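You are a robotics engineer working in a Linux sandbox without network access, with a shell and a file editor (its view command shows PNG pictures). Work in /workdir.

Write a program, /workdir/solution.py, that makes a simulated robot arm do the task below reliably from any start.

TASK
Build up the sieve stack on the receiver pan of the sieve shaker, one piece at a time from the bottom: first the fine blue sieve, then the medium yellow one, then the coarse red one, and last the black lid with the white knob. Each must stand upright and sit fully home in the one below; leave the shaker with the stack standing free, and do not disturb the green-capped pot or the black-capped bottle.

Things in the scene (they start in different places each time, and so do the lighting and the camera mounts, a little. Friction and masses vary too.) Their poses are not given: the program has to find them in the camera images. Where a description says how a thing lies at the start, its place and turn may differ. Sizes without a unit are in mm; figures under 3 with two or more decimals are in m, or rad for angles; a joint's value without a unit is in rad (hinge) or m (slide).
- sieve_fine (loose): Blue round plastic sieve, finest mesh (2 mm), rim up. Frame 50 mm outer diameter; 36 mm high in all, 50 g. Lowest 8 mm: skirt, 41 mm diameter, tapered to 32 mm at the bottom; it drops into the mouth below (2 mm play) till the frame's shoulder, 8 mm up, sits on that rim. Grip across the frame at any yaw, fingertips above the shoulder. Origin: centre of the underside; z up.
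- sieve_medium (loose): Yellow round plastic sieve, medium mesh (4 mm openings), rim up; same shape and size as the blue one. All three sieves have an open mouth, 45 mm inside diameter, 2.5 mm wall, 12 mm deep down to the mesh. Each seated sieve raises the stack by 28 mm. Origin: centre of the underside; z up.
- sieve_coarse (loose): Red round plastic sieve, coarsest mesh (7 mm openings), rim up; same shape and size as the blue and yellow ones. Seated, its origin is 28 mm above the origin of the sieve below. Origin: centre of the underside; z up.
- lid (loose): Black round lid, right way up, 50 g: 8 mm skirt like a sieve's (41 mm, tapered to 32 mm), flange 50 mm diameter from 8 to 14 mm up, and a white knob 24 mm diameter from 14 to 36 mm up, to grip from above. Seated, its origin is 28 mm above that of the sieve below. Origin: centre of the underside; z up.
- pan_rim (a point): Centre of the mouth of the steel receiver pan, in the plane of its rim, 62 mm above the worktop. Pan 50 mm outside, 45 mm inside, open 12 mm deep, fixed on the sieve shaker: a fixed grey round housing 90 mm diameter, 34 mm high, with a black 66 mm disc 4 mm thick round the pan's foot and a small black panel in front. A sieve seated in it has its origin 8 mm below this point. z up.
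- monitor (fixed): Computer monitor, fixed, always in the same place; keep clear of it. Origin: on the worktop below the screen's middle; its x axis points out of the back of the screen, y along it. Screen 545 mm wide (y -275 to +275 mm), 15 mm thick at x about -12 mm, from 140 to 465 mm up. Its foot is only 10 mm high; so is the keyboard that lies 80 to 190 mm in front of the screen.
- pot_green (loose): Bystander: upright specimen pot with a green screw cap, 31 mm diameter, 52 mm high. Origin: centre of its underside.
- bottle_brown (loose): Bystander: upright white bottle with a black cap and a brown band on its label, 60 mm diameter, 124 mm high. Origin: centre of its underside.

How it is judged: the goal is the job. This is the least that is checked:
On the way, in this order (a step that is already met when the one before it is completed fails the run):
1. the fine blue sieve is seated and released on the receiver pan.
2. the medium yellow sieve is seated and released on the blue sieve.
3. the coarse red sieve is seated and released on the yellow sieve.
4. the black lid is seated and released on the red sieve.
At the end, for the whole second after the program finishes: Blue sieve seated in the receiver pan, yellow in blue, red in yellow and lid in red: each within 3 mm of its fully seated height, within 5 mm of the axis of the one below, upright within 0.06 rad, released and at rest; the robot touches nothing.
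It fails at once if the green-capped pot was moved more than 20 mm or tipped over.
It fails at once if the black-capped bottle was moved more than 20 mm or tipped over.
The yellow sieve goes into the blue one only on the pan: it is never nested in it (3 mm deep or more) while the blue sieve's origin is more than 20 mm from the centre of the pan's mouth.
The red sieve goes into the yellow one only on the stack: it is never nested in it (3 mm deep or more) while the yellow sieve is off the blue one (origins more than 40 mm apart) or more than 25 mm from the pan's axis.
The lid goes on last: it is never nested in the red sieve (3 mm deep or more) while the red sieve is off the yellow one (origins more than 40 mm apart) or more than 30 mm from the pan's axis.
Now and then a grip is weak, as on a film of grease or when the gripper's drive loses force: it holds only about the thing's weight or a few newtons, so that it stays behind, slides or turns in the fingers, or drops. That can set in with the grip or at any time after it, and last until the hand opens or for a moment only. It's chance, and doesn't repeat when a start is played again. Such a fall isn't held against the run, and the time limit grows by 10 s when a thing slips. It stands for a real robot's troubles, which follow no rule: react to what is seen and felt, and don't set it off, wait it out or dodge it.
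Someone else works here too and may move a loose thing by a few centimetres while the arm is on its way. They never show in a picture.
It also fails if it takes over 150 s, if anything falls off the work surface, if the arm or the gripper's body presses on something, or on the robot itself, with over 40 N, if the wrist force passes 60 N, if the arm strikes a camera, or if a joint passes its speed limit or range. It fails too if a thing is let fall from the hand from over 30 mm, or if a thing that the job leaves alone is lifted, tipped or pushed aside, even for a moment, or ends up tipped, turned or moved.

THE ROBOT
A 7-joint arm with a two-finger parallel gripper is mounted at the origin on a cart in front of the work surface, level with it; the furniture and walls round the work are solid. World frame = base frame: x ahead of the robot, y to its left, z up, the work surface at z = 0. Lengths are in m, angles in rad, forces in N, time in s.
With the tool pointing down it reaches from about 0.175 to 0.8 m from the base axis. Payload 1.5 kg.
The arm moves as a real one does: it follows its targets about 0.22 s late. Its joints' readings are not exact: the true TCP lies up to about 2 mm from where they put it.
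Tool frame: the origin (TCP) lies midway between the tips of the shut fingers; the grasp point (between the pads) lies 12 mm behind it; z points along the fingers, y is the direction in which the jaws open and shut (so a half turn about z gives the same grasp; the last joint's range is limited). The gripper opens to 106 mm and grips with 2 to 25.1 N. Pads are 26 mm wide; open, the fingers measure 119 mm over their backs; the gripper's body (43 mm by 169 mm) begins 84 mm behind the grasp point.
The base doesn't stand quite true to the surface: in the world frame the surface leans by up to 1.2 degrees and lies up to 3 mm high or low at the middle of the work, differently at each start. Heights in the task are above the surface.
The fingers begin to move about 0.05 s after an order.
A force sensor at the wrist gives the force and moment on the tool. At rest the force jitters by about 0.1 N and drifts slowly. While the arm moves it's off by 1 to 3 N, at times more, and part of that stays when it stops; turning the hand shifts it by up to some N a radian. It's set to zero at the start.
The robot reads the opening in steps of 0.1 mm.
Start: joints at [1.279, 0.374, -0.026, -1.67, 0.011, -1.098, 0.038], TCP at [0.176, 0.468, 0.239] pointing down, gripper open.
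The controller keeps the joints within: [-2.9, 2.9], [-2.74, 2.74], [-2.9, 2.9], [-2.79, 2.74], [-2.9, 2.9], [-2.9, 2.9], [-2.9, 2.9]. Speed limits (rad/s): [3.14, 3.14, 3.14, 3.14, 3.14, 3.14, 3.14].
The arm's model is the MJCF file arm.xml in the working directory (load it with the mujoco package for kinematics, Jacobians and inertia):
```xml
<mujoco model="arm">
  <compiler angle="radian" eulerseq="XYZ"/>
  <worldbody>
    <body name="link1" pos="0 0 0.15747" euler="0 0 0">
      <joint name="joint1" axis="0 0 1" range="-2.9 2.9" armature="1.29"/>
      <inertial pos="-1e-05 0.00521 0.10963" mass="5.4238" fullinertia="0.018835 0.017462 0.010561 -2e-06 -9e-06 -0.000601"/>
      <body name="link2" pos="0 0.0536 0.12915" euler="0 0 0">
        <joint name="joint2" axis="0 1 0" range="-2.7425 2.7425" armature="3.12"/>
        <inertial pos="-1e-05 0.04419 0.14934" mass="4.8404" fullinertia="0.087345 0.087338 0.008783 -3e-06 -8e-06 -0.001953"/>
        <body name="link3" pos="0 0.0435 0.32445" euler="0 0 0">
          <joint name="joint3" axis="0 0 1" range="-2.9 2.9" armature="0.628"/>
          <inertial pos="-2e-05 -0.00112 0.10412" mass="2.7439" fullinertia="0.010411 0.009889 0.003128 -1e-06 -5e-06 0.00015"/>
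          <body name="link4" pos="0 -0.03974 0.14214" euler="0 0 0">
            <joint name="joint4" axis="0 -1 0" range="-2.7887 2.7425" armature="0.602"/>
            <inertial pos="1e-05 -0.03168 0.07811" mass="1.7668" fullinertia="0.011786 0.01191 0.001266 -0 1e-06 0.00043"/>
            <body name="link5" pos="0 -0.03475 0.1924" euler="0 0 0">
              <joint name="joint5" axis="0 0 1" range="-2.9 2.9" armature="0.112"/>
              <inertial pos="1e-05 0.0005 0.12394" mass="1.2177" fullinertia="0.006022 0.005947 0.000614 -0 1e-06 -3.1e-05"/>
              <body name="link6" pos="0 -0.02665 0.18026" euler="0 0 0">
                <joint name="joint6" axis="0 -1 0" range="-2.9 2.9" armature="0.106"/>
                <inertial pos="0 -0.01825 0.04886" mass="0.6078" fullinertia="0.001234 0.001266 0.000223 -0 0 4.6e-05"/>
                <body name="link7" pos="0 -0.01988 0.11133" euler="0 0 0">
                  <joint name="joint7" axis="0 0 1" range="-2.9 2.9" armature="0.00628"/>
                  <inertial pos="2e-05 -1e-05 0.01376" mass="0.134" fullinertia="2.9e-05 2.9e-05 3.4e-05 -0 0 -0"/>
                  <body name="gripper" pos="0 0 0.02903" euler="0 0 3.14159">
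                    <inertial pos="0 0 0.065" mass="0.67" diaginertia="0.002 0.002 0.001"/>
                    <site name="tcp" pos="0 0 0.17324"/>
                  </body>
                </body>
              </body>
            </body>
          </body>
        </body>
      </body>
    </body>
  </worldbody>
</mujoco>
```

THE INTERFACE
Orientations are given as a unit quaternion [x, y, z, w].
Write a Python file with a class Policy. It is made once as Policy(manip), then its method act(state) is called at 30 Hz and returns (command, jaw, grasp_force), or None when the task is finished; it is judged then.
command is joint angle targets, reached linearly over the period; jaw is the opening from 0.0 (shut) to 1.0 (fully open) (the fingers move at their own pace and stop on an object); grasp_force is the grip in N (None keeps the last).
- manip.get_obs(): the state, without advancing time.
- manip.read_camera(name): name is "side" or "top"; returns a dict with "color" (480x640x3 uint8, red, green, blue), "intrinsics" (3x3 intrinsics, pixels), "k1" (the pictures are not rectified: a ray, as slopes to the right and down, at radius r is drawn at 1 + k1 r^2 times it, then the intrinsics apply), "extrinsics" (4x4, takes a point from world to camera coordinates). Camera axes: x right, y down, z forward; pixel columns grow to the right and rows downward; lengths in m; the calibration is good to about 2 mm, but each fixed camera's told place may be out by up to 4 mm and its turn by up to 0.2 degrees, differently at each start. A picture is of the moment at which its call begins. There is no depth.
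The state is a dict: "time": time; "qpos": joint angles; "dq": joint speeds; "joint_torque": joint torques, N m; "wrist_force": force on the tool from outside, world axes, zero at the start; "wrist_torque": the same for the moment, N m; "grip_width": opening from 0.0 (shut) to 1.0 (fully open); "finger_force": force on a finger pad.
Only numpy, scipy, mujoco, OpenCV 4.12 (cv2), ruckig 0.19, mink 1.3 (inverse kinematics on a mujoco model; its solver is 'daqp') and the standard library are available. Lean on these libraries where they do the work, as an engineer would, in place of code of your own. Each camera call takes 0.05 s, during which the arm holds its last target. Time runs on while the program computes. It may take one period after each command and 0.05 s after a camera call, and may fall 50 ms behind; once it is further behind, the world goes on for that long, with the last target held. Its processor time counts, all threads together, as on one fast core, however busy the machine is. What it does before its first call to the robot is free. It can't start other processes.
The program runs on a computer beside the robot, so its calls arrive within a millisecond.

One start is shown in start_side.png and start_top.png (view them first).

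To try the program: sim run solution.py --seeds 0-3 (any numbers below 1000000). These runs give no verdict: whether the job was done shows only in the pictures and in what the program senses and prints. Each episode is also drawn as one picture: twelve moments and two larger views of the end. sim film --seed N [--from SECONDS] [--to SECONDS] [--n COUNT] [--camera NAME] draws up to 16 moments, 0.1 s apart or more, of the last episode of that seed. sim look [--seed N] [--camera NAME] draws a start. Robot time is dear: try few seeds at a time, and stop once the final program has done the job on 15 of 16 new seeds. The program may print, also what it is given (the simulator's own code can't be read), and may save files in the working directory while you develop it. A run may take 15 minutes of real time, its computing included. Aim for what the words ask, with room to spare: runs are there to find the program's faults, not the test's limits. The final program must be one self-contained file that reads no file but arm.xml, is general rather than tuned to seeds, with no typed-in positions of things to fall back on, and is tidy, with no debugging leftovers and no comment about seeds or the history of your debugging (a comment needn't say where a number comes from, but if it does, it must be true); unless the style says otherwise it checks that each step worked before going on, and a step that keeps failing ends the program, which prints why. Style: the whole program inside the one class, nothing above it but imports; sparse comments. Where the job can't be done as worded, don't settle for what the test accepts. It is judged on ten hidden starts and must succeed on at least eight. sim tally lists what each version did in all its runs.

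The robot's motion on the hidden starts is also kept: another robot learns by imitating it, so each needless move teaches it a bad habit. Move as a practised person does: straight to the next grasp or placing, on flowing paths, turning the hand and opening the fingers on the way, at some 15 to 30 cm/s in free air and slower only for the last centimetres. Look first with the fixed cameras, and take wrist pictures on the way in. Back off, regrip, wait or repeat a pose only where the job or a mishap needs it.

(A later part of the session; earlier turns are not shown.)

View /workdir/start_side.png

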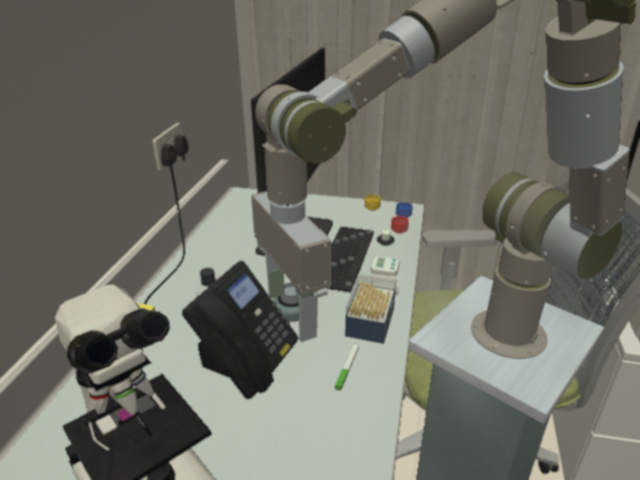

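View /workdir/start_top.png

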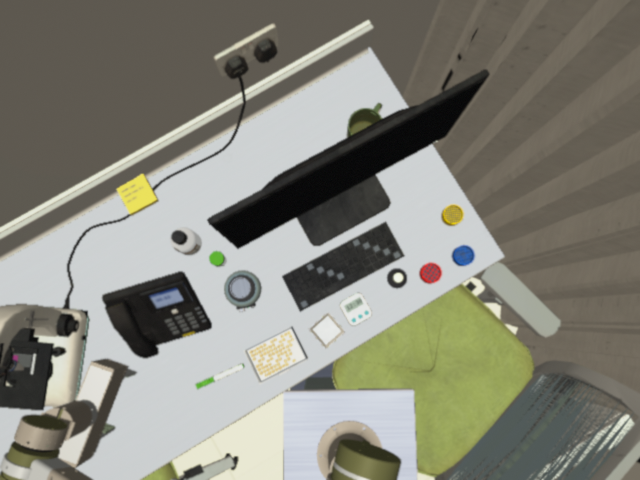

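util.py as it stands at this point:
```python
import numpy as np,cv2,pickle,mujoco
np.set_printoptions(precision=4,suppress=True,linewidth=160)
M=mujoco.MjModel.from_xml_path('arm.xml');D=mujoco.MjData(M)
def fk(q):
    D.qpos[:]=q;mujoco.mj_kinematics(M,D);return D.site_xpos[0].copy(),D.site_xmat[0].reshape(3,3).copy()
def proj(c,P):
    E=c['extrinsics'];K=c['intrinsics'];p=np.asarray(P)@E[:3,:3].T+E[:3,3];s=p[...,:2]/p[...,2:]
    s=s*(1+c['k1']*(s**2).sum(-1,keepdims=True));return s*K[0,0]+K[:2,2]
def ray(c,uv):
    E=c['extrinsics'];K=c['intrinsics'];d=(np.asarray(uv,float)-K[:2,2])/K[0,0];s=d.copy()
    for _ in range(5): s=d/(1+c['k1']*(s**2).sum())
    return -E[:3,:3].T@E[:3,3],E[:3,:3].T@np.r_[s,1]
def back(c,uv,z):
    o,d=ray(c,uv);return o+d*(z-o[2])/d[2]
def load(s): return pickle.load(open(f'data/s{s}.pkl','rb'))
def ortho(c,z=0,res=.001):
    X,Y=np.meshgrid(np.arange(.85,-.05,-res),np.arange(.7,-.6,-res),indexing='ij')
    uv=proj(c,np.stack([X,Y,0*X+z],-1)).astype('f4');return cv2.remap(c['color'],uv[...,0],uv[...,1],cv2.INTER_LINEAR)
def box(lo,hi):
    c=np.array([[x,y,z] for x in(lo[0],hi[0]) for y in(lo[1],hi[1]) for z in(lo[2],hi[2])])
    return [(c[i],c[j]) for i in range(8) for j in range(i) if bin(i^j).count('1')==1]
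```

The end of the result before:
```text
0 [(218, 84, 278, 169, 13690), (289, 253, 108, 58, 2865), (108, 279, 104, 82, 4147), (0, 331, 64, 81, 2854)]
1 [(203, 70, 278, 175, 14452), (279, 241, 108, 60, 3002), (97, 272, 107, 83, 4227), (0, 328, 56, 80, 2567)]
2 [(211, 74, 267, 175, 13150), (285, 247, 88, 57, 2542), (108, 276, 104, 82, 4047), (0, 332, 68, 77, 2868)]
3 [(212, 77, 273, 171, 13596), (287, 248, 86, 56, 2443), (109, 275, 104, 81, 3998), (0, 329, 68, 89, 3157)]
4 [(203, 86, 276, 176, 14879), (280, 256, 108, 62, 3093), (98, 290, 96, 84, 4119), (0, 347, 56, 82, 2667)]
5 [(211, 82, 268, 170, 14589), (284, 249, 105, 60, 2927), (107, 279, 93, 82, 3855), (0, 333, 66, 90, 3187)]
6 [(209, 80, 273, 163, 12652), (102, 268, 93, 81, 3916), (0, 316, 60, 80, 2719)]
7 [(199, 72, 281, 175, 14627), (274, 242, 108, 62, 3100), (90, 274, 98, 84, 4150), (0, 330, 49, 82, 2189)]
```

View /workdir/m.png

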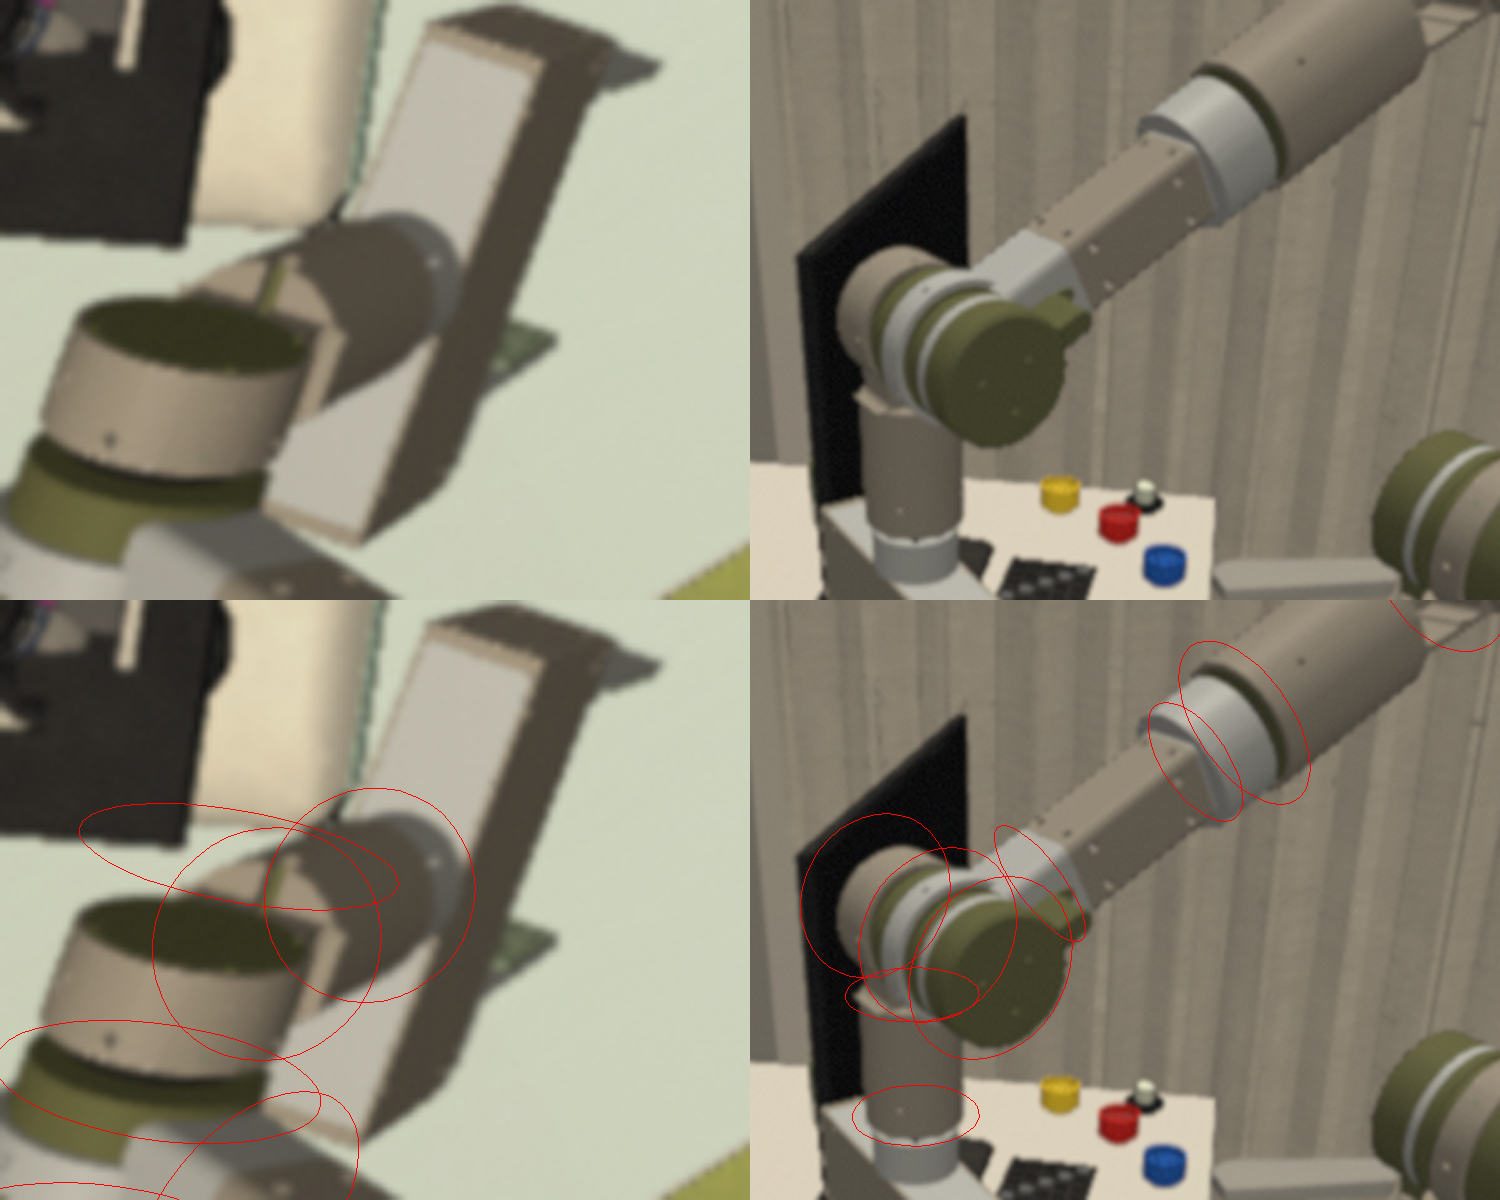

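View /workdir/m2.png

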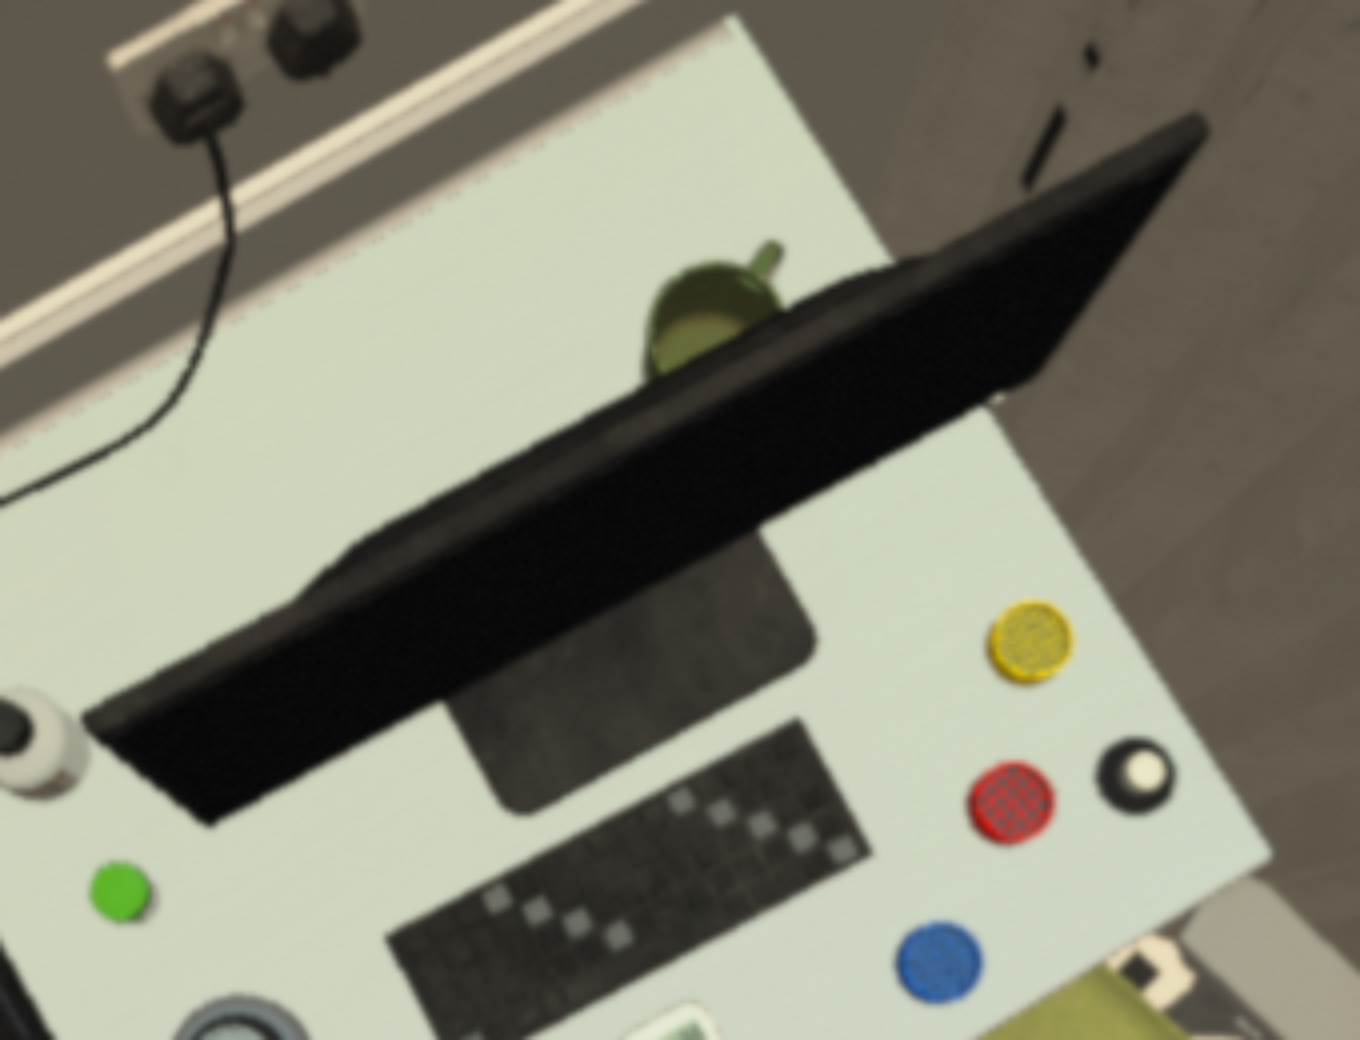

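```bash
cd /workdir; cat > part_see.py <<'E'
import cv2
import mink
import mujoco
import numpy as np
from scipy.spatial.transform import Rotation


class Policy:
    ORDER = ("blue", "yellow", "red", "lid")
    # Round things as lists of convex parts, each a list of (radius, height) circles.
    SIEVE = [[(.016, 0), (.025, .008), (.025, .036)]]
    SHAPES = {"blue": SIEVE, "yellow": SIEVE, "red": SIEVE,
              "lid": [[(.012, .014), (.012, .036)], [(.016, 0), (.025, .008), (.025, .014)]],
              "shaker": [[(.025, .038), (.025, .062)], [(.033, .034), (.033, .038)],
                         [(.045, 0), (.045, .028), (.041, .034)]]}
    # Per part, the RGB weights of a channel in which it is brighter than its surroundings.
    GREY = np.ones(3) / 3
    CHANNELS = {"blue": [(-1, 0, 1)], "yellow": [(0, 1, -1)], "red": [(1, -1, 0)],
                "lid": [GREY, -GREY], "shaker": [GREY, -GREY, -GREY]}
    HUES = {"blue": 110, "yellow": 25, "red": 0, "pot": 50}
    # Bulk of the arm as (body, end, end, radius) cylinders.
    LINKS = [("gripper", (0, 0, -.12), (0, 0, 0), .028), ("link6", (0, -.038, 0), (0, .064, 0), .038),
             ("link5", (0, 0, 0), (0, 0, .18), .036), ("link4", (0, -.035, 0), (0, -.035, .2), .046),
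             ("link4", (0, -.06, 0), (0, .09, 0), .056), ("link3", (0, 0, -.3), (0, 0, .14), .066)]
    # Estimator state: two camera pose errors, the worktop plane, then each thing's x and y.
    SLOT = {"top": 0, "side": 6, "plane": 12, "shaker": 15, "blue": 17, "yellow": 19, "red": 21, "lid": 23}
    CELL = .003
    OPEN = .106
    BEHIND = .012

    def __init__(self, manip):
        cv2.setNumThreads(1)
        self.manip = manip
        self.model = mujoco.MjModel.from_xml_path("arm.xml")
        self.data = mujoco.MjData(self.model)
        self.x = np.zeros(25)
        self.cov = np.diag(np.square([.003] * 3 + [.002] * 3 + [.003] * 3 + [.002] * 3
                                     + [.003, .012, .012] + [.05] * 10))
        self.grid = np.stack(np.meshgrid(np.arange(.1, .8, self.CELL), np.arange(-.55, .6, self.CELL),
                                         indexing="ij"), -1)

    # ---------------------------------------------------------------- geometry

    def hand(self, qpos):
        """Grasp point and tool axes; leaves self.data posed at qpos."""
        self.data.qpos[:] = qpos
        mujoco.mj_kinematics(self.model, self.data)
        axes = self.data.site_xmat[0].reshape(3, 3).copy()
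        return self.data.site_xpos[0] - self.BEHIND * axes[:, 2], axes

    @staticmethod
    def solid(circles, origin, axis=(0, 0, 1)):
        axis = np.asarray(axis, float) / np.linalg.norm(axis)
        u = np.cross(axis, np.eye(3)[np.abs(axis).argmin()])
        u /= np.linalg.norm(u)
        angle = np.linspace(0, 2 * np.pi, 32, endpoint=False)[:, None]
        ring = np.cos(angle) * u + np.sin(angle) * np.cross(axis, u)
        return np.vstack([origin + r * ring + h * axis for r, h in circles])

    def robot_solids(self, state):
        """The gripper's body and two fingers, and the arm's links."""
        point, axes = self.hand(state["qpos"])
        gap = state["grip_width"] * self.OPEN / 2
        corners = np.array([(a, b, c) for a in (0, 1) for b in (0, 1) for c in (0, 1)])
        boxes = [((-.0215, -.0845, -.161), (.0215, .0845, -.091)),
                 ((-.013, gap, -.091), (.013, gap + .005, self.BEHIND)),
                 ((-.013, -gap - .005, -.091), (.013, -gap, self.BEHIND))]
        gripper = [point + np.where(corners, hi, lo) @ axes.T for lo, hi in boxes]
        links = []
        for name, a, b, radius in self.LINKS:
            body = self.data.body(name)
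            a, b = body.xpos + np.array([a, b]) @ body.xmat.reshape(3, 3).T
            links.append(self.solid([(radius, 0), (radius, np.linalg.norm(b - a))], a, b - a))
        return gripper, links

    def worktop(self, xy):
        height, slope_x, slope_y = self.x[12:15]
        return height + slope_x * (xy[0] - .45) + slope_y * xy[1]

    def place_of(self, name):
        xy = self.x[self.SLOT[name]:self.SLOT[name] + 2]
        return np.r_[xy, self.worktop(xy)]

    def upright(self):
        return np.r_[-self.x[13:15], 1]

    # ---------------------------------------------------------------- vision

    def shoot(self, camera):
        state = self.manip.get_obs()
        shot = dict(self.manip.read_camera(camera), name=camera)
        shot["gripper"], shot["links"] = self.robot_solids(state)
        shot["eye"] = -shot["extrinsics"][:3, :3].T @ shot["extrinsics"][:3, 3]
        return shot

    def project(self, shot, points):
        error = self.x[self.SLOT[shot["name"]]:][:6]
        turn = shot["extrinsics"][:3, :3] @ Rotation.from_rotvec(error[3:]).as_matrix()
        local = (points + error[:3] - shot["eye"]) @ turn.T
        slope = local[..., :2] / np.maximum(local[..., 2:], .05)
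        slope = slope * (1 + shot["k1"] * np.minimum((slope ** 2).sum(-1, keepdims=True), 1))
        return slope * np.diag(shot["intrinsics"])[:2] + shot["intrinsics"][:2, 2]

    def hull(self, shot, solid):
        return cv2.convexHull(self.project(shot, solid).astype(np.float32))[:, 0]

    def cover(self, shot, solids, margin=3):
        mask = np.zeros(shot["color"].shape[:2], np.uint8)
        for solid in solids:
            cv2.fillConvexPoly(mask, np.round(self.hull(shot, solid) * 8).astype(np.int32), 1, shift=3)
        return cv2.dilate(mask, np.ones((margin, margin), np.uint8))

    def outline(self, shot, solids, spacing):
        """Points and inward normals of the parts' outlines; earlier parts hide later ones."""
        points, normals, parts, hulls = [], [], [], []
        for part, solid in enumerate(solids):
            hull = self.hull(shot, solid).astype(float)
            sides = np.roll(hull, -1, 0) - hull
            length = np.linalg.norm(sides, axis=1) + 1e-9
            inward = np.c_[-sides[:, 1], sides[:, 0]] / length[:, None]
            ends = np.cumsum(length)
            along = np.arange(spacing / 2, ends[-1], spacing)
            side = np.searchsorted(ends, along)
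            p = hull[side] + sides[side] * (1 - (ends[side] - along) / length[side])[:, None]
            keep = np.ones(len(p), bool)
            for corners, directions in hulls:
                keep &= ((p[:, None] - corners) * directions).sum(-1).min(1) < -1.2
            hulls.append((hull, inward))
            points.append(p[keep])
            normals.append(inward[side][keep])
            parts.append(np.full(keep.sum(), part))
        return np.vstack(points), np.vstack(normals), np.concatenate(parts)

    def match(self, shot, solids, channels, hidden, reach, spacing=1.5):
        """Slide an outline over the picture, up to `reach` pixels. Returns the shift, its
        information matrix and the share of the visible outline that lies on edges."""
        points, normals, parts = self.outline(shot, solids, spacing)
        low = np.floor(points.min(0)).astype(int) - reach - 6
        size = tuple(np.ceil(points.max(0)).astype(int) + reach + 7 - low)
        crop = np.float32([[1, 0, -low[0]], [0, 1, -low[1]]])
        image = cv2.warpAffine(shot["color"], crop, size, flags=cv2.INTER_NEAREST).astype(np.float32)
        seen = cv2.warpAffine(1 - hidden, crop, size, flags=cv2.INTER_NEAREST)
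        slopes = [cv2.Sobel(image, cv2.CV_32F, *d, scale=1 / 8) for d in ((1, 0), (0, 1))]
        points = points - low

        def strength(where):
            u, v = where.astype(np.float32).transpose(2, 0, 1).copy()
            gx, gy = (cv2.remap(s, u, v, cv2.INTER_CUBIC if where.shape[1] < 20 else cv2.INTER_NEAREST)
                      for s in slopes)
            rise = gx * normals[:, :1, None] + gy * normals[:, 1:, None]
            visible = cv2.remap(seen, u, v, cv2.INTER_NEAREST)
            if channels is None:
                return np.abs(rise).mean(-1), visible
            return np.maximum(np.einsum("ijk,ik->ij", rise, np.array(channels, float)[parts]), 0), visible

        steps = np.arange(-reach, reach + 1)
        shifts = np.stack(np.meshgrid(steps, steps), -1).reshape(-1, 2)
        edge, visible = strength(points[:, None] + shifts)
        score = (edge / (edge + 20) * visible).sum(0) / (visible.sum(0) + .3 * len(points))
        shift = shifts[score.argmax()].astype(float)
        across = np.linspace(-1.5, 1.5, 7)
        rows = np.arange(len(points))
        for _ in range(3):
            edge, visible = strength((points + shift)[:, None] + across[:, None] * normals[:, None])
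            peak = edge.argmax(1)
            inner = np.clip(peak, 1, 5)
            a, b, c = (edge[rows, inner + k] for k in (-1, 0, 1))
            miss = across[inner] + .25 * (c - a) / np.maximum(2 * b - a - c, 1e-6)
            visible = visible[:, 3] > 0
            good = visible & (peak == inner) & (b > 5)
            miss = np.where(good, miss, 0)
            weight = good * np.minimum(b / 20, 1) / (1 + (miss / .5) ** 2)
            info = (normals.T * weight) @ normals
            shift += np.linalg.solve(info + .1 * np.eye(2), normals.T @ (weight * miss))
        if visible.sum() < max(12, .2 * len(points)):
            return None
        return shift, info, (good & (np.abs(miss) < .8)).sum() / visible.sum()

    def pixel_rates(self, shot, point):
        pixels = self.project(shot, point + np.vstack([np.zeros(3), 1e-4 * np.eye(3)]))
        return (pixels[1:] - pixels[0]).T / 1e-4

    def fuse(self, shot, point, fit, name=None):
        """Kalman update from one sighting, of the hand if there is no name."""
        shift, info, _ = fit
        rates = self.pixel_rates(shot, point)
        jacobian = np.zeros((2, len(self.x)))
        slot = self.SLOT[shot["name"]]
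        jacobian[:, slot:slot + 6] = np.c_[rates, np.cross(point - shot["eye"], rates)]
        if name:
            jacobian[:, 12:15] = np.outer(rates[:, 2], [1, point[0] - .45, point[1]])
            jacobian[:, self.SLOT[name]:self.SLOT[name] + 2] = rates[:, :2]
        noise = .25 * np.linalg.inv(info + 1e-3 * np.eye(2)) + (.2 if name else .3) ** 2 * np.eye(2)
        spread = jacobian @ self.cov @ jacobian.T + noise
        if shift @ np.linalg.solve(spread, shift) > 25:
            return False
        gain = np.linalg.solve(spread, jacobian @ self.cov).T
        self.x += gain @ shift
        self.cov -= gain @ spread @ gain.T
        return True

    def forget(self, name, xy):
        slot = slice(self.SLOT[name], self.SLOT[name] + 2)
        self.x[slot] = xy
        self.cov[slot, :] = self.cov[:, slot] = 0
        self.cov[slot, slot] = .05 ** 2 * np.eye(2)

    def sight_hand(self, shot):
        """Correct the camera's pose from where it sees the gripper."""
        fit = self.match(shot, shot["gripper"], None, self.cover(shot, shot["links"]), 6, 2.5)
        if fit and fit[2] > .5:
            self.fuse(shot, np.vstack(shot["gripper"]).mean(0), fit)
        return fit

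    def sight(self, shot, name, origin, reach, others=(), axis=None):
        axis = self.upright() if axis is None else axis
        solids = [self.solid(part, origin, axis) for part in self.SHAPES[name]]
        hidden = self.cover(shot, shot["gripper"] + shot["links"] + list(others))
        return self.match(shot, solids, self.CHANNELS[name], hidden, reach)

    def plan_view(self, shot, height):
        points = np.dstack([self.grid, np.full(self.grid.shape[:2], height)])
        return cv2.remap(shot["color"], self.project(shot, points).astype(np.float32), None, cv2.INTER_LINEAR)

    def ring_mean(self, image, inner, outer):
        steps = np.arange(-int(outer / self.CELL), int(outer / self.CELL) + 1) * self.CELL
        radius = np.hypot(*np.meshgrid(steps, steps))
        kernel = ((radius >= inner) & (radius <= outer)).astype(np.float32)
        return cv2.filter2D(image.astype(np.float32), -1, kernel / kernel.sum())

    def tint(self, image, name):
        hue, saturation, value = cv2.split(cv2.cvtColor(image, cv2.COLOR_RGB2HSV))
        return (np.abs((hue - (self.HUES[name] - 90.)) % 180 - 90) < 9) & (saturation > 80) & (value > 50)

    def candidates(self, shot, name, count=3):
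        """The likeliest places of a thing in the top picture."""
        def grey(height):
            image = cv2.cvtColor(self.plan_view(shot, height), cv2.COLOR_RGB2GRAY)
            return image / self.paper

        if name == "lid":
            knob, flange = grey(.036), grey(.014) < .5
            score = (self.ring_mean(knob > .7, 0, .008) * self.ring_mean(flange, .016, .022)
                     * (1.3 - self.ring_mean(flange, .029, .034)))
        elif name == "shaker":
            pan, disc = grey(.062), grey(.036)
            score = (self.ring_mean(pan > .45, 0, .021) * self.ring_mean(disc < .42, .026, .032)
                     * self.ring_mean((disc > .42) & (disc < .88), .036, .042)
                     * self.ring_mean(disc > .88, .055, .06))
        elif name == "bottle":
            cap = grey(.124) < .5
            score = self.ring_mean(cap, 0, .011) * (1 - self.ring_mean(cap, .022, .028)) ** 2
        else:
            radius, height = (.0155, .052) if name == "pot" else (.025, .025)
            tint = self.tint(self.plan_view(shot, height), name)
            score = self.ring_mean(tint, 0, radius) - self.ring_mean(tint, radius + .006, radius + .014)
        found = []
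        for _ in range(count):
            cell = np.unravel_index(score.argmax(), score.shape)
            found.append((self.grid[cell], score[cell]))
            cv2.circle(score, (int(cell[1]), int(cell[0])), 8, -1, -1)
        return found

    def find_screen(self, shot):
        """Plane of the monitor's screen, from its lower edge: the straight edge about half a
        metre long that has light worktop on the robot's side and dark beyond."""
        grey = cv2.cvtColor(self.plan_view(shot, .14), cv2.COLOR_RGB2GRAY) / self.paper
        edge = np.zeros(grey.shape, bool)
        edge[1:-2] = (grey[:-3] > .85) & (grey[3:] < .4) & (grey[1:-2] >= .6) & (grey[2:-1] < .6)
        points = self.grid[edge]
        best = None
        for line in cv2.HoughLines(edge.astype(np.uint8), 1.5, np.pi / 360, 40)[:, 0]:
            normal = np.array([np.sin(line[1]), np.cos(line[1])])
            offset = line[0] * self.CELL + normal @ self.grid[0, 0]
            support = points[np.abs(points @ normal - offset) < .005]
            span = np.ptp(np.percentile(support @ [-normal[1], normal[0]], [4, 96]))
            if .38 < span < .56 and (best is None or len(support) > len(best)):
                best = support
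        if best is None:
            return None
        vx, vy, px, py = cv2.fitLine(best.astype(np.float32), cv2.DIST_HUBER, 0, .01, .01).ravel()
        normal = np.array([vy, -vx]) * np.sign(vy)
        return normal, normal @ [px, py]
E
cat > t1.py <<'E'
from util import *
import time
from part_see import Policy
class Fake:
    def __init__(s,d): s.d=d
    def get_obs(s): return s.d['obs']
    def read_camera(s,n): return s.d[n]
for s in range(16):
    p=Policy(Fake(load(s)));t=time.time()
    top,side=p.shoot('top'),p.shoot('side')
    g=cv2.cvtColor(p.plan_view(top,0),cv2.COLOR_RGB2GRAY);p.paper=np.percentile(g,80)
    print('==',s,p.paper,[ (f[0].round(2),round(f[2],2)) for f in (p.sight_hand(top),p.sight_hand(side))],'%.3f'%(time.time()-t))
    sc=p.find_screen(top);print(' screen',sc)
    for n in ('shaker',)+p.ORDER+('pot','bottle'):
        t=time.time();c=p.candidates(top,n);o=''
        if n in p.SHAPES:
            p.forget(n,c[0][0])
            for sh in(top,side):
                f=p.sight(sh,n,p.place_of(n),4)
                if f: o+=' | %s %.2f'%(f[0].round(2),f[2]);o+=' '+str(f[2]>.5 and p.fuse(sh,p.place_of(n),f,n))
        print(' ',n,c[0][0],np.round([a[1] for a in c],2),o,'d=%.3f'%(sc[1]-sc[0]@c[0][0]),'%.3f'%(time.time()-t))
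    print(' ',(p.x[:15]*1000).round(1))
E
python t1.py
```

```text
== 0 210.0 [(array([-1.98, -2.08]), np.float64(0.78)), (array([-1.04,  4.24]), np.float64(0.65))] 0.015
 screen (array([0.8848, 0.466 ], dtype=float32), np.float32(0.5397978))
  shaker [ 0.562 -0.19 ] [0.49 0.13 0.09]  | [ 0.41 -0.46] 0.83 True | [-0.85 -0.16] 0.64 True d=0.131 0.025
  blue [ 0.427 -0.229] [0.96 0.2  0.2 ]  | [ 0.03 -0.71] 0.80 True | [ 0.15 -0.35] 0.44 False d=0.269 0.015
  yellow [ 0.499 -0.286] [1.   0.5  0.49]  | [ 0.3  -0.26] 0.62 True | [0.47 0.86] 0.41 False d=0.232 0.014
  red [ 0.415 -0.118] [1.   0.23 0.18]  | [-0.22 -0.13] 1.00 True | [ 0.09 -0.71] 0.55 True d=0.228 0.014
  lid [0.391 0.206] [1.29 0.59 0.53]  | [-0.18  0.08] 1.00 True d=0.098 0.017
  pot [0.466 0.335] [1.   0.44 0.15]  d=-0.029 0.009
  bottle [ 0.367 -0.316] [1. 1. 1.]  d=0.362 0.008
  [ 2.3  2.2  0.3  1.  -0.6 -1.8 -1.2  2.3 -4.3  1.1  0.7  1.5  1.6 -9.5  1.2]
== 1 208.0 [(array([-3.62,  1.16]), np.float64(0.83)), (array([-0.81, -0.46]), np.float64(0.49))] 0.012
 screen (array([0.8841, 0.4672], dtype=float32), np.float32(0.54200095))
  shaker [0.349 0.245] [0.84 0.15 0.09]  | [-0.11 -0.1 ] 0.92 True | [ 0.62 -1.39] 0.58 True d=0.119 0.026
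  blue [ 0.406 -0.184] [0.94 0.2  0.16]  | [0.09 0.06] 0.76 True | [ 0.52 -0.72] 0.45 False d=0.269 0.015
  yellow [ 0.601 -0.244] [1.   0.57 0.5 ]  | [ 0.58 -0.51] 0.61 True | [-0.04 -0.7 ] 0.44 False d=0.125 0.014
  red [ 0.502 -0.229] [1.   0.25 0.18]  | [ 0.57 -0.24] 0.74 True | [ 0.29 -0.67] 0.55 True d=0.205 0.014
  lid [ 0.52  -0.313] [1.12 0.55 0.54]  | [-1.    0.25] 0.70 True | [-0.29  0.93] 0.44 False d=0.228 0.019
  pot [0.454 0.311] [1.   0.45 0.13]  d=-0.005 0.008
  bottle [0.541 0.362] [1.   0.9  0.88]  d=-0.105 0.007
  [-0.9  3.7  1.   2.1  0.5  0.3 -0.  -0.7  1.3 -0.8 -0.4 -0.6  1.  -0.  -1. ]
== 2 216.0 [(array([-2.15, -1.67]), np.float64(0.76)), (array([-3.81,  2.24]), np.float64(0.66))] 0.010
 screen (array([0.8845, 0.4665], dtype=float32), np.float32(0.53963596))
  shaker [ 0.601 -0.211] [0.54 0.15 0.11]  | [-0.22 -0.15] 0.84 True | [-1.11  0.85] 0.68 True d=0.106 0.027
  blue [ 0.448 -0.238] [0.98 0.19 0.19]  | [ 1.13 -0.37] 0.64 True | [0.46 0.38] 0.49 False d=0.254 0.014
  yellow [ 0.406 -0.13 ] [0.99 0.5  0.49]  | [0.72 0.16] 0.93 True | [0.74 1.47] 0.52 True d=0.241 0.015
  red [0.355 0.242] [0.96 0.19 0.18]  | [-0.35  0.25] 1.00 True d=0.113 0.015
  lid [ 0.523 -0.295] [1.17 0.58 0.57]  | [0.29 0.01] 0.75 True | [-1.27 -0.15] 0.58 True d=0.215 0.018
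  pot [0.451 0.311] [1.   0.43 0.11]  d=-0.004 0.008
  bottle [0.562 0.437] [1.   0.98 0.9 ]  d=-0.161 0.007
  [ 1.6  1.9  1.8  0.9 -0.8 -2.4  1.6  3.  -1.4  2.2  0.1  2.9 -4.1 15.4  2. ]
== 3 214.0 [(array([0.18, 0.1 ]), np.float64(0.76)), (array([-1.17, -0.6 ]), np.float64(0.59))] 0.012
 screen (array([0.882 , 0.4712], dtype=float32), np.float32(0.5371344))
  shaker [0.352 0.239] [0.41 0.11 0.1 ]  | [-0.06  0.03] 0.88 True | [-0.22  1.37] 0.61 True d=0.114 0.026
  blue [ 0.529 -0.319] [0.95 0.21 0.21]  | [-0.76  0.45] 0.50 False | [ 1.13 -0.82] 0.54 True d=0.221 0.013
  yellow [ 0.4   -0.154] [0.99 0.5  0.5 ]  | [0.35 0.46] 1.00 True | [ 1.35 -0.28] 0.46 False d=0.257 0.014
  red [ 0.625 -0.22 ] [1.   0.24 0.19]  | [ 1.46 -1.41] 0.65 True | [ 1.68 -0.81] 0.43 False d=0.090 0.014
  lid [ 0.454 -0.292] [1.15 0.57 0.57]  | [0.05 0.03] 0.81 True | [1.06 0.19] 0.50 False d=0.274 0.017
  pot [0.454 0.338] [1.   0.43 0.1 ]  d=-0.023 0.009
  bottle [0.502 0.425] [1.   0.79 0.76]  d=-0.106 0.008
  [-0.1 -0.2  0.3 -0.2  0.   0.   1.1  0.7  0.8  0.3 -0.2  0.4 -1.5  2.5 -6.3]
== 4 199.0 [(array([-3.03,  0.64]), np.float64(0.76)), (array([-0.03,  0.29]), np.float64(0.59))] 0.012
 screen (array([0.8847, 0.4661], dtype=float32), np.float32(0.5408477))
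  shaker [ 0.625 -0.214] [0.52 0.11 0.1 ]  | [ 0.61 -0.04] 0.77 True | [-1.38 -1.3 ] 0.68 True d=0.088 0.025
  blue [ 0.511 -0.232] [1.   0.21 0.19]  | [ 0.09 -0.49] 0.67 True | [-0.5  -0.21] 0.61 True d=0.197 0.015
  yellow [ 0.472 -0.316] [1.   0.5  0.49]  | [0.41 0.02] 0.47 False | [-0.04 -0.16] 0.59 True d=0.271 0.015
  red [0.376 0.203] [0.97 0.19 0.18]  | [ 0.08 -0.54] 1.00 True d=0.114 0.014
  lid [ 0.385 -0.178] [1.26 0.6  0.57]  | [0.12 0.01] 0.91 True | [ 0.11 -0.66] 0.77 True d=0.283 0.018
  pot [0.487 0.323] [1.   0.43 0.09]  d=-0.041 0.008
  bottle [ 0.373 -0.313] [1.   1.   0.85]  d=0.357 0.007
  [-0.6  2.9  0.8  1.2  1.3 -2.7 -0.9 -0.9 -1.2 -0.5 -0.7  2.2  3.  -5.4 -6.3]
== 5 199.0 [(array([-1.39, -0.64]), np.float64(0.86)), (array([-0.77,  0.51]), np.float64(0.51))] 0.011
 screen (array([0.8857, 0.4642], dtype=float32), np.float32(0.5389953))
  shaker [0.346 0.26 ] [0.58 0.1  0.1 ]  | [ 0.43 -0.32] 0.90 True | [-0.09 -1.11] 0.55 True d=0.112 0.026
  blue [ 0.502 -0.322] [1.   0.25 0.18]  | [ 0.42 -0.22] 0.61 True | [-0.02  0.27] 0.57 True d=0.244 0.015
  yellow [ 0.553 -0.196] [0.99 0.5  0.5 ]  | [ 1.39 -1.12] 0.69 True | [-1.2   1.84] 0.41 False d=0.140 0.014
  red [ 0.433 -0.157] [0.98 0.2  0.19]  | [0.88 0.08] 0.98 True | [0.3  1.11] 0.63 True d=0.228 0.014
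  lid [ 0.46  -0.235] [1.09 0.63 0.55]  | [0.12 0.32] 0.88 True | [0.08 0.6 ] 0.48 False d=0.241 0.017
  pot [0.496 0.332] [1.   0.42 0.1 ]  d=-0.054 0.008
  bottle [0.592 0.401] [1.   0.98 0.86]  d=-0.172 0.007
  [ 1.   1.3  0.6  0.8 -0.2 -0.2  0.5  0.6 -0.7  0.5 -0.4  0.1  0.1  4.8 10.4]
== 6 188.0 [(array([-0.85,  0.92]), np.float64(0.68)), (array([-1.53, -0.31]), np.float64(0.56))] 0.010
 screen (array([0.8824, 0.4705], dtype=float32), np.float32(0.5435716))
  shaker [ 0.58  -0.226] [0.38 0.13 0.1 ]  | [-0.68  0.82] 0.78 True | [ 1.31 -0.92] 0.65 True d=0.138 0.024
  blue [ 0.4   -0.166] [0.94 0.25 0.19]  | [-0.06 -0.66] 1.00 True | [-0.29 -1.07] 0.39 False d=0.269 0.014
  yellow [ 0.469 -0.262] [1.   0.5  0.49]  | [ 0.84 -0.37] 0.89 True | [-0.18 -0.36] 0.63 True d=0.253 0.013
  red [0.391 0.215] [0.97 0.18 0.18]  | [-0.03 -0.37] 1.00 True d=0.097 0.014
  lid [ 0.487 -0.346] [1.   0.58 0.52]  | [-0.36  0.66] 0.85 True | [-0.14  1.01] 0.67 True d=0.277 0.017
  pot [0.475 0.302] [1.   0.41 0.1 ]  d=-0.018 0.008
  bottle [ 0.37  -0.325] [1.   1.   0.76]  d=0.370 0.007
  [-0.9  1.1 -0.6  0.9  0.   1.7  1.6  2.1  0.2 -0.6 -0.5 -0.9  3.2  2.5  4.7]
== 7 198.0 [(array([-0.19,  1.75]), np.float64(0.74)), (array([-1.73,  1.77]), np.float64(0.58))] 0.010
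 screen (array([0.8826, 0.4702], dtype=float32), np.float32(0.54048276))
  shaker [0.385 0.248] [0.6  0.17 0.16]  | [-0.04  0.04] 0.90 True | [ 0.99 -1.55] 0.57 True d=0.084 0.025
  blue [ 0.403 -0.196] [0.99 0.21 0.2 ]  | [ 1.06 -0.13] 0.74 True | [-0.12  1.01] 0.63 True d=0.277 0.015
  yellow [ 0.478 -0.31 ] [1.   0.49 0.49]  | [0.34 0.03] 0.60 True | [ 0.25 -0.24] 0.71 True d=0.264 0.013
  red [ 0.556 -0.223] [1.   0.25 0.17]  | [-0.3  -0.16] 0.78 True | [ 0.09 -0.03] 0.84 True d=0.155 0.013
  lid [ 0.475 -0.22 ] [1.11 0.63 0.6 ]  | [ 0.08 -0.75] 0.88 True | [0.2  0.12] 0.73 True d=0.225 0.017
  pot [0.472 0.332] [1.   0.44 0.11]  d=-0.032 0.008
  bottle [0.565 0.431] [1.   0.88 0.83]  d=-0.161 0.007
  [-1.9 -0.   0.1  0.5  0.3  1.7  1.1  2.7 -1.6  0.5  0.6 -0.6  0.8  1.7 13.5]
== 8 208.0 [(array([-0.47,  0.36]), np.float64(0.68)), (array([ 0.24, -1.09]), np.float64(0.52))] 0.010
 screen (array([0.883 , 0.4694], dtype=float32), np.float32(0.540948))
  shaker [ 0.583 -0.217] [0.57 0.16 0.15]  | [-0.13  0.02] 0.83 True | [ 0.14 -0.11] 0.63 True d=0.128 0.025
  blue [ 0.445 -0.211] [0.98 0.19 0.17]  | [-0.44  0.27] 0.64 True | [-0.3  -0.49] 0.33 False d=0.247 0.015
  yellow [ 0.406 -0.142] [1.   0.73 0.65]  | [ 0.   -0.11] 0.89 True | [-0.14 -0.11] 0.76 True d=0.249 0.015
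  red [ 0.508 -0.328] [0.99 0.23 0.21]  | [-0.39 -0.19] 0.63 True | [-0.05 -0.29] 0.65 True d=0.246 0.014
  lid [0.352 0.236] [1.29 0.6  0.55]  | [0.18 0.22] 0.92 True | [ 0.73 -0.1 ] 0.95 True d=0.119 0.018
  pot [0.475 0.308] [1.   0.45 0.09]  d=-0.023 0.008
  bottle [0.562 0.404] [1.   0.9  0.76]  d=-0.145 0.007
  [-0.8  0.1  0.5  0.6 -0.4 -0.2  0.7 -1.1  0.7 -1.   0.6  0.3  0.2 -1.2 -3.8]
== 9 196.0 [(array([-2.27, -2.12]), np.float64(0.8)), (array([-2.13,  3.11]), np.float64(0.6))] 0.011
 screen (array([0.8831, 0.4692], dtype=float32), np.float32(0.5419976))
  shaker [0.373 0.26 ] [0.59 0.13 0.11]  | [0.58 0.59] 0.87 True | [-0.65  0.48] 0.65 True d=0.091 0.026
  blue [ 0.406 -0.172] [0.98 0.21 0.2 ]  | [ 1.04 -0.71] 0.80 True | [-1.11 -0.72] 0.76 True d=0.264 0.014
  yellow [ 0.478 -0.229] [1.   0.5  0.49]  | [-0.27 -0.19] 0.64 True | [ 0.06 -0.02] 0.79 True d=0.227 0.013
  red [ 0.568 -0.181] [0.99 0.23 0.18]  | [ 0.62 -0.11] 0.76 True | [-0.08  0.91] 0.62 True d=0.125 0.014
  lid [ 0.565 -0.292] [1.06 0.57 0.54]  | [ 0.26 -0.07] 0.83 True | [ 0.01 -0.04] 0.79 True d=0.180 0.017
  pot [0.511 0.344] [1.   0.42 0.09]  d=-0.071 0.009
  bottle [0.568 0.428] [1.   0.96 0.92]  d=-0.160 0.008
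  [  2.2   2.2   1.7   1.   -0.6  -2.7   0.5   1.4  -3.8   1.2   0.7   2.6  -0.1 -13.4  -8.2]
== 10 218.0 [(array([-2.01, -0.41]), np.float64(0.8)), (array([-2.91,  2.02]), np.float64(0.62))] 0.010
 screen (array([0.8852, 0.4652], dtype=float32), np.float32(0.5422179))
  shaker [ 0.643 -0.202] [0.57 0.16 0.1 ]  | [ 0.09 -0.25] 0.77 True | [-0.33  0.17] 0.70 True d=0.067 0.024
  blue [ 0.526 -0.298] [0.97 0.21 0.18]  | [ 1.54 -1.31] 0.62 True | [0.31 1.46] 0.41 False d=0.215 0.014
  yellow [ 0.46  -0.253] [1.  0.5 0.5]  | [ 1.07 -0.59] 0.82 True | [ 0.17 -0.04] 0.87 True d=0.253 0.014
  red [0.397 0.221] [0.87 0.19 0.16]  | [ 0.34 -0.47] 1.00 True | [ 1.21 -1.52] 1.00 True d=0.088 0.016
  lid [ 0.43  -0.166] [1.23 0.58 0.53]  | [-0.04  0.06] 0.89 True | [ 0.1  -0.14] 0.72 True d=0.239 0.019
  pot [0.469 0.326] [1.   0.4  0.13]  d=-0.025 0.008
  bottle [0.535 0.383] [1.   0.98 0.77]  d=-0.110 0.007
  [ 0.   1.6  0.5  1.6 -0.8 -1.   1.6  2.8 -2.3  0.2  0.8  1.7  1.7 -4.6  9.8]
== 11 208.0 [(array([-0.98,  2.75]), np.float64(0.78)), (array([-3.69, -1.97]), np.float64(0.56))] 0.012
 screen (array([0.8822, 0.4709], dtype=float32), np.float32(0.5383823))
  shaker [ 0.571 -0.253] [0.5  0.16 0.13]  | [ 0.82 -0.76] 0.80 True | [-0.98 -0.07] 0.71 True d=0.154 0.028
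  blue [ 0.439 -0.241] [0.97 0.2  0.18]  | [-0.06 -0.74] 0.72 True | [ 0.01 -0.03] 0.82 True d=0.265 0.015
  yellow [ 0.472 -0.343] [1.   0.51 0.5 ]  | [-0.53  0.22] 0.60 True | [-0.04  0.11] 0.86 True d=0.284 0.015
  red [0.427 0.236] [0.98 0.19 0.19]  | [-0.21  0.09] 1.00 True | [-0.89  1.25] 0.72 True d=0.051 0.016
  lid [ 0.424 -0.16 ] [1.24 0.57 0.55]  | [ 0.17 -0.21] 0.86 True | [0.19 0.01] 0.75 True d=0.240 0.019
  pot [0.469 0.29 ] [1.   0.44 0.1 ]  d=-0.012 0.009
  bottle [0.526 0.44 ] [1.   0.96 0.86]  d=-0.133 0.007
  [-2.7  1.   0.6 -0.2  2.3 -0.7  2.8  2.   2.3  0.8 -1.9  2.1 -1.4  0.5 -5.6]
== 12 197.0 [(array([-2.52, -0.42]), np.float64(0.78)), (array([-1.85,  0.13]), np.float64(0.6))] 0.012
 screen (array([0.8823, 0.4707], dtype=float32), np.float32(0.5381806))
  shaker [0.406 0.248] [0.52 0.16 0.16]  | [ 0.3  -0.38] 0.89 True | [-0.15  0.28] 0.65 True d=0.063 0.027
  blue [ 0.481 -0.298] [0.99 0.24 0.21]  | [ 0.99 -0.13] 0.63 True | [-1.34 -2.58] 0.37 False d=0.254 0.014
  yellow [ 0.4   -0.181] [1.   0.52 0.5 ]  | [ 0.1 -0.2] 0.78 True | [-1.07 -2.37] 0.51 True d=0.270 0.015
  red [ 0.568 -0.286] [1.   0.23 0.19]  | [ 0.52 -0.39] 0.61 True | [0.22 1.77] 0.43 False d=0.172 0.015
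  lid [ 0.544 -0.178] [1.18 0.56 0.55]  | [-0.45  1.03] 0.88 True | [ 0.06 -0.08] 0.64 True d=0.142 0.017
  pot [0.466 0.356] [1.   0.41 0.11]  d=-0.041 0.008
  bottle [0.55  0.389] [1.   0.86 0.72]  d=-0.130 0.007
  [  0.2   2.4   0.9   1.5   0.2  -2.    1.4   0.6  -1.4  -0.9  -0.6   2.2   2.8  -1.1 -17.6]
== 13 197.0 [(array([-2.13, -2.67]), np.float64(0.74)), (array([ 1.05, -0.1 ]), np.float64(0.57))] 0.012
 screen (array([0.8831, 0.4692], dtype=float32), np.float32(0.5425419))
  shaker [0.358 0.227] [0.22 0.14 0.1 ]  | [-0.23 -0.53] 0.90 True | [ 0.9  -1.64] 0.71 True d=0.120 0.026
  blue [ 0.415 -0.151] [0.97 0.19 0.18]  | [ 0.22 -0.67] 1.00 True | [0.46 0.63] 0.43 False d=0.247 0.014
  yellow [ 0.466 -0.274] [0.99 0.72 0.65]  | [-0.22 -0.49] 0.68 True | [-0.09  0.21] 0.41 False d=0.260 0.014
  red [ 0.547 -0.298] [0.99 0.2  0.19]  | [-0.17 -0.34] 0.66 True | [0.07 0.25] 0.51 True d=0.199 0.015
  lid [ 0.547 -0.214] [1.17 0.57 0.57]  | [-0.09 -0.01] 0.86 True | [-0.01  0.91] 0.68 True d=0.160 0.018
  pot [0.457 0.296] [1.   0.41 0.12]  d=0.000 0.008
  bottle [0.559 0.356] [1.   0.98 0.76]  d=-0.118 0.007
  [  3.    2.3   0.2   1.7  -2.    0.2  -0.2  -0.5   0.1  -0.6   0.8  -1.1   1.1 -10.3   8.8]
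== 14 220.0 [(array([-3.84,  1.61]), np.float64(0.67)), (array([-1.7 ,  0.86]), np.float64(0.63))] 0.010
 screen (array([0.8808, 0.4735], dtype=float32), np.float32(0.5399137))
  shaker [0.373 0.233] [0.73 0.13 0.11]  | [0.17 0.44] 0.95 True | [0.26 0.92] 0.51 True d=0.101 0.027
  blue [ 0.49  -0.298] [0.99 0.2  0.2 ]  | [-0.48 -0.13] 0.60 True | [-1.34 -0.35] 0.43 False d=0.249 0.015
  yellow [ 0.427 -0.253] [0.94 0.5  0.5 ]  | [0.91 1.01] 0.74 True | [ 0.24 -1.21] 0.54 True d=0.284 0.016
  red [ 0.439 -0.172] [1.   0.23 0.17]  | [ 1.11 -0.83] 0.74 True | [-1.52  1.4 ] 0.40 False d=0.235 0.015
  lid [ 0.658 -0.205] [1.05 0.56 0.52]  | [-0.01 -0.12] 0.88 True | [-1.1  -0.06] 0.74 True d=0.057 0.019
  pot [0.463 0.299] [1.   0.44 0.1 ]  d=-0.009 0.009
  bottle [0.562 0.425] [1.   0.96 0.94]  d=-0.156 0.008
  [ -1.9   3.6   0.3   2.5   0.5  -0.6  -0.3   2.9   0.   -0.5   0.4   1.2  -0.2   0.9 -10.1]
== 15 201.0 [(array([-2.04, -0.23]), np.float64(0.69)), (array([-1.62,  3.02]), np.float64(0.61))] 0.013
 screen (array([0.8839, 0.4678], dtype=float32), np.float32(0.5397234))
  shaker [0.211 0.599] [0.16 0.13 0.12]  | [-0.35  3.85] 0.09 False d=0.073 0.026
  blue [ 0.397 -0.166] [0.99 0.19 0.17]  | [0.17 0.24] 1.00 True | [1.36 2.05] 0.36 False d=0.266 0.016
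  yellow [ 0.505 -0.256] [0.98 0.5  0.49]  | [-0.24 -0.44] 0.68 True | [1.62 1.49] 0.49 False d=0.213 0.016
  red [0.367 0.275] [0.96 0.21 0.18]  | [ 0.15 -0.2 ] 1.00 True | [ 2.1  -1.35] 0.76 True d=0.087 0.014
  lid [ 0.478 -0.337] [0.87 0.57 0.56]  | [-0.23  0.06] 0.85 True | [-1.04  1.9 ] 0.81 True d=0.275 0.017
  pot [0.487 0.383] [1.   0.4  0.09]  d=-0.070 0.009
  bottle [0.583 0.383] [1.   0.98 0.64]  d=-0.155 0.008
  [-0.4  1.3  1.8  1.9 -1.8  0.5  1.6  2.2 -2.9  0.6  2.4  0.1 -0.6 -2.8 17.1]
```

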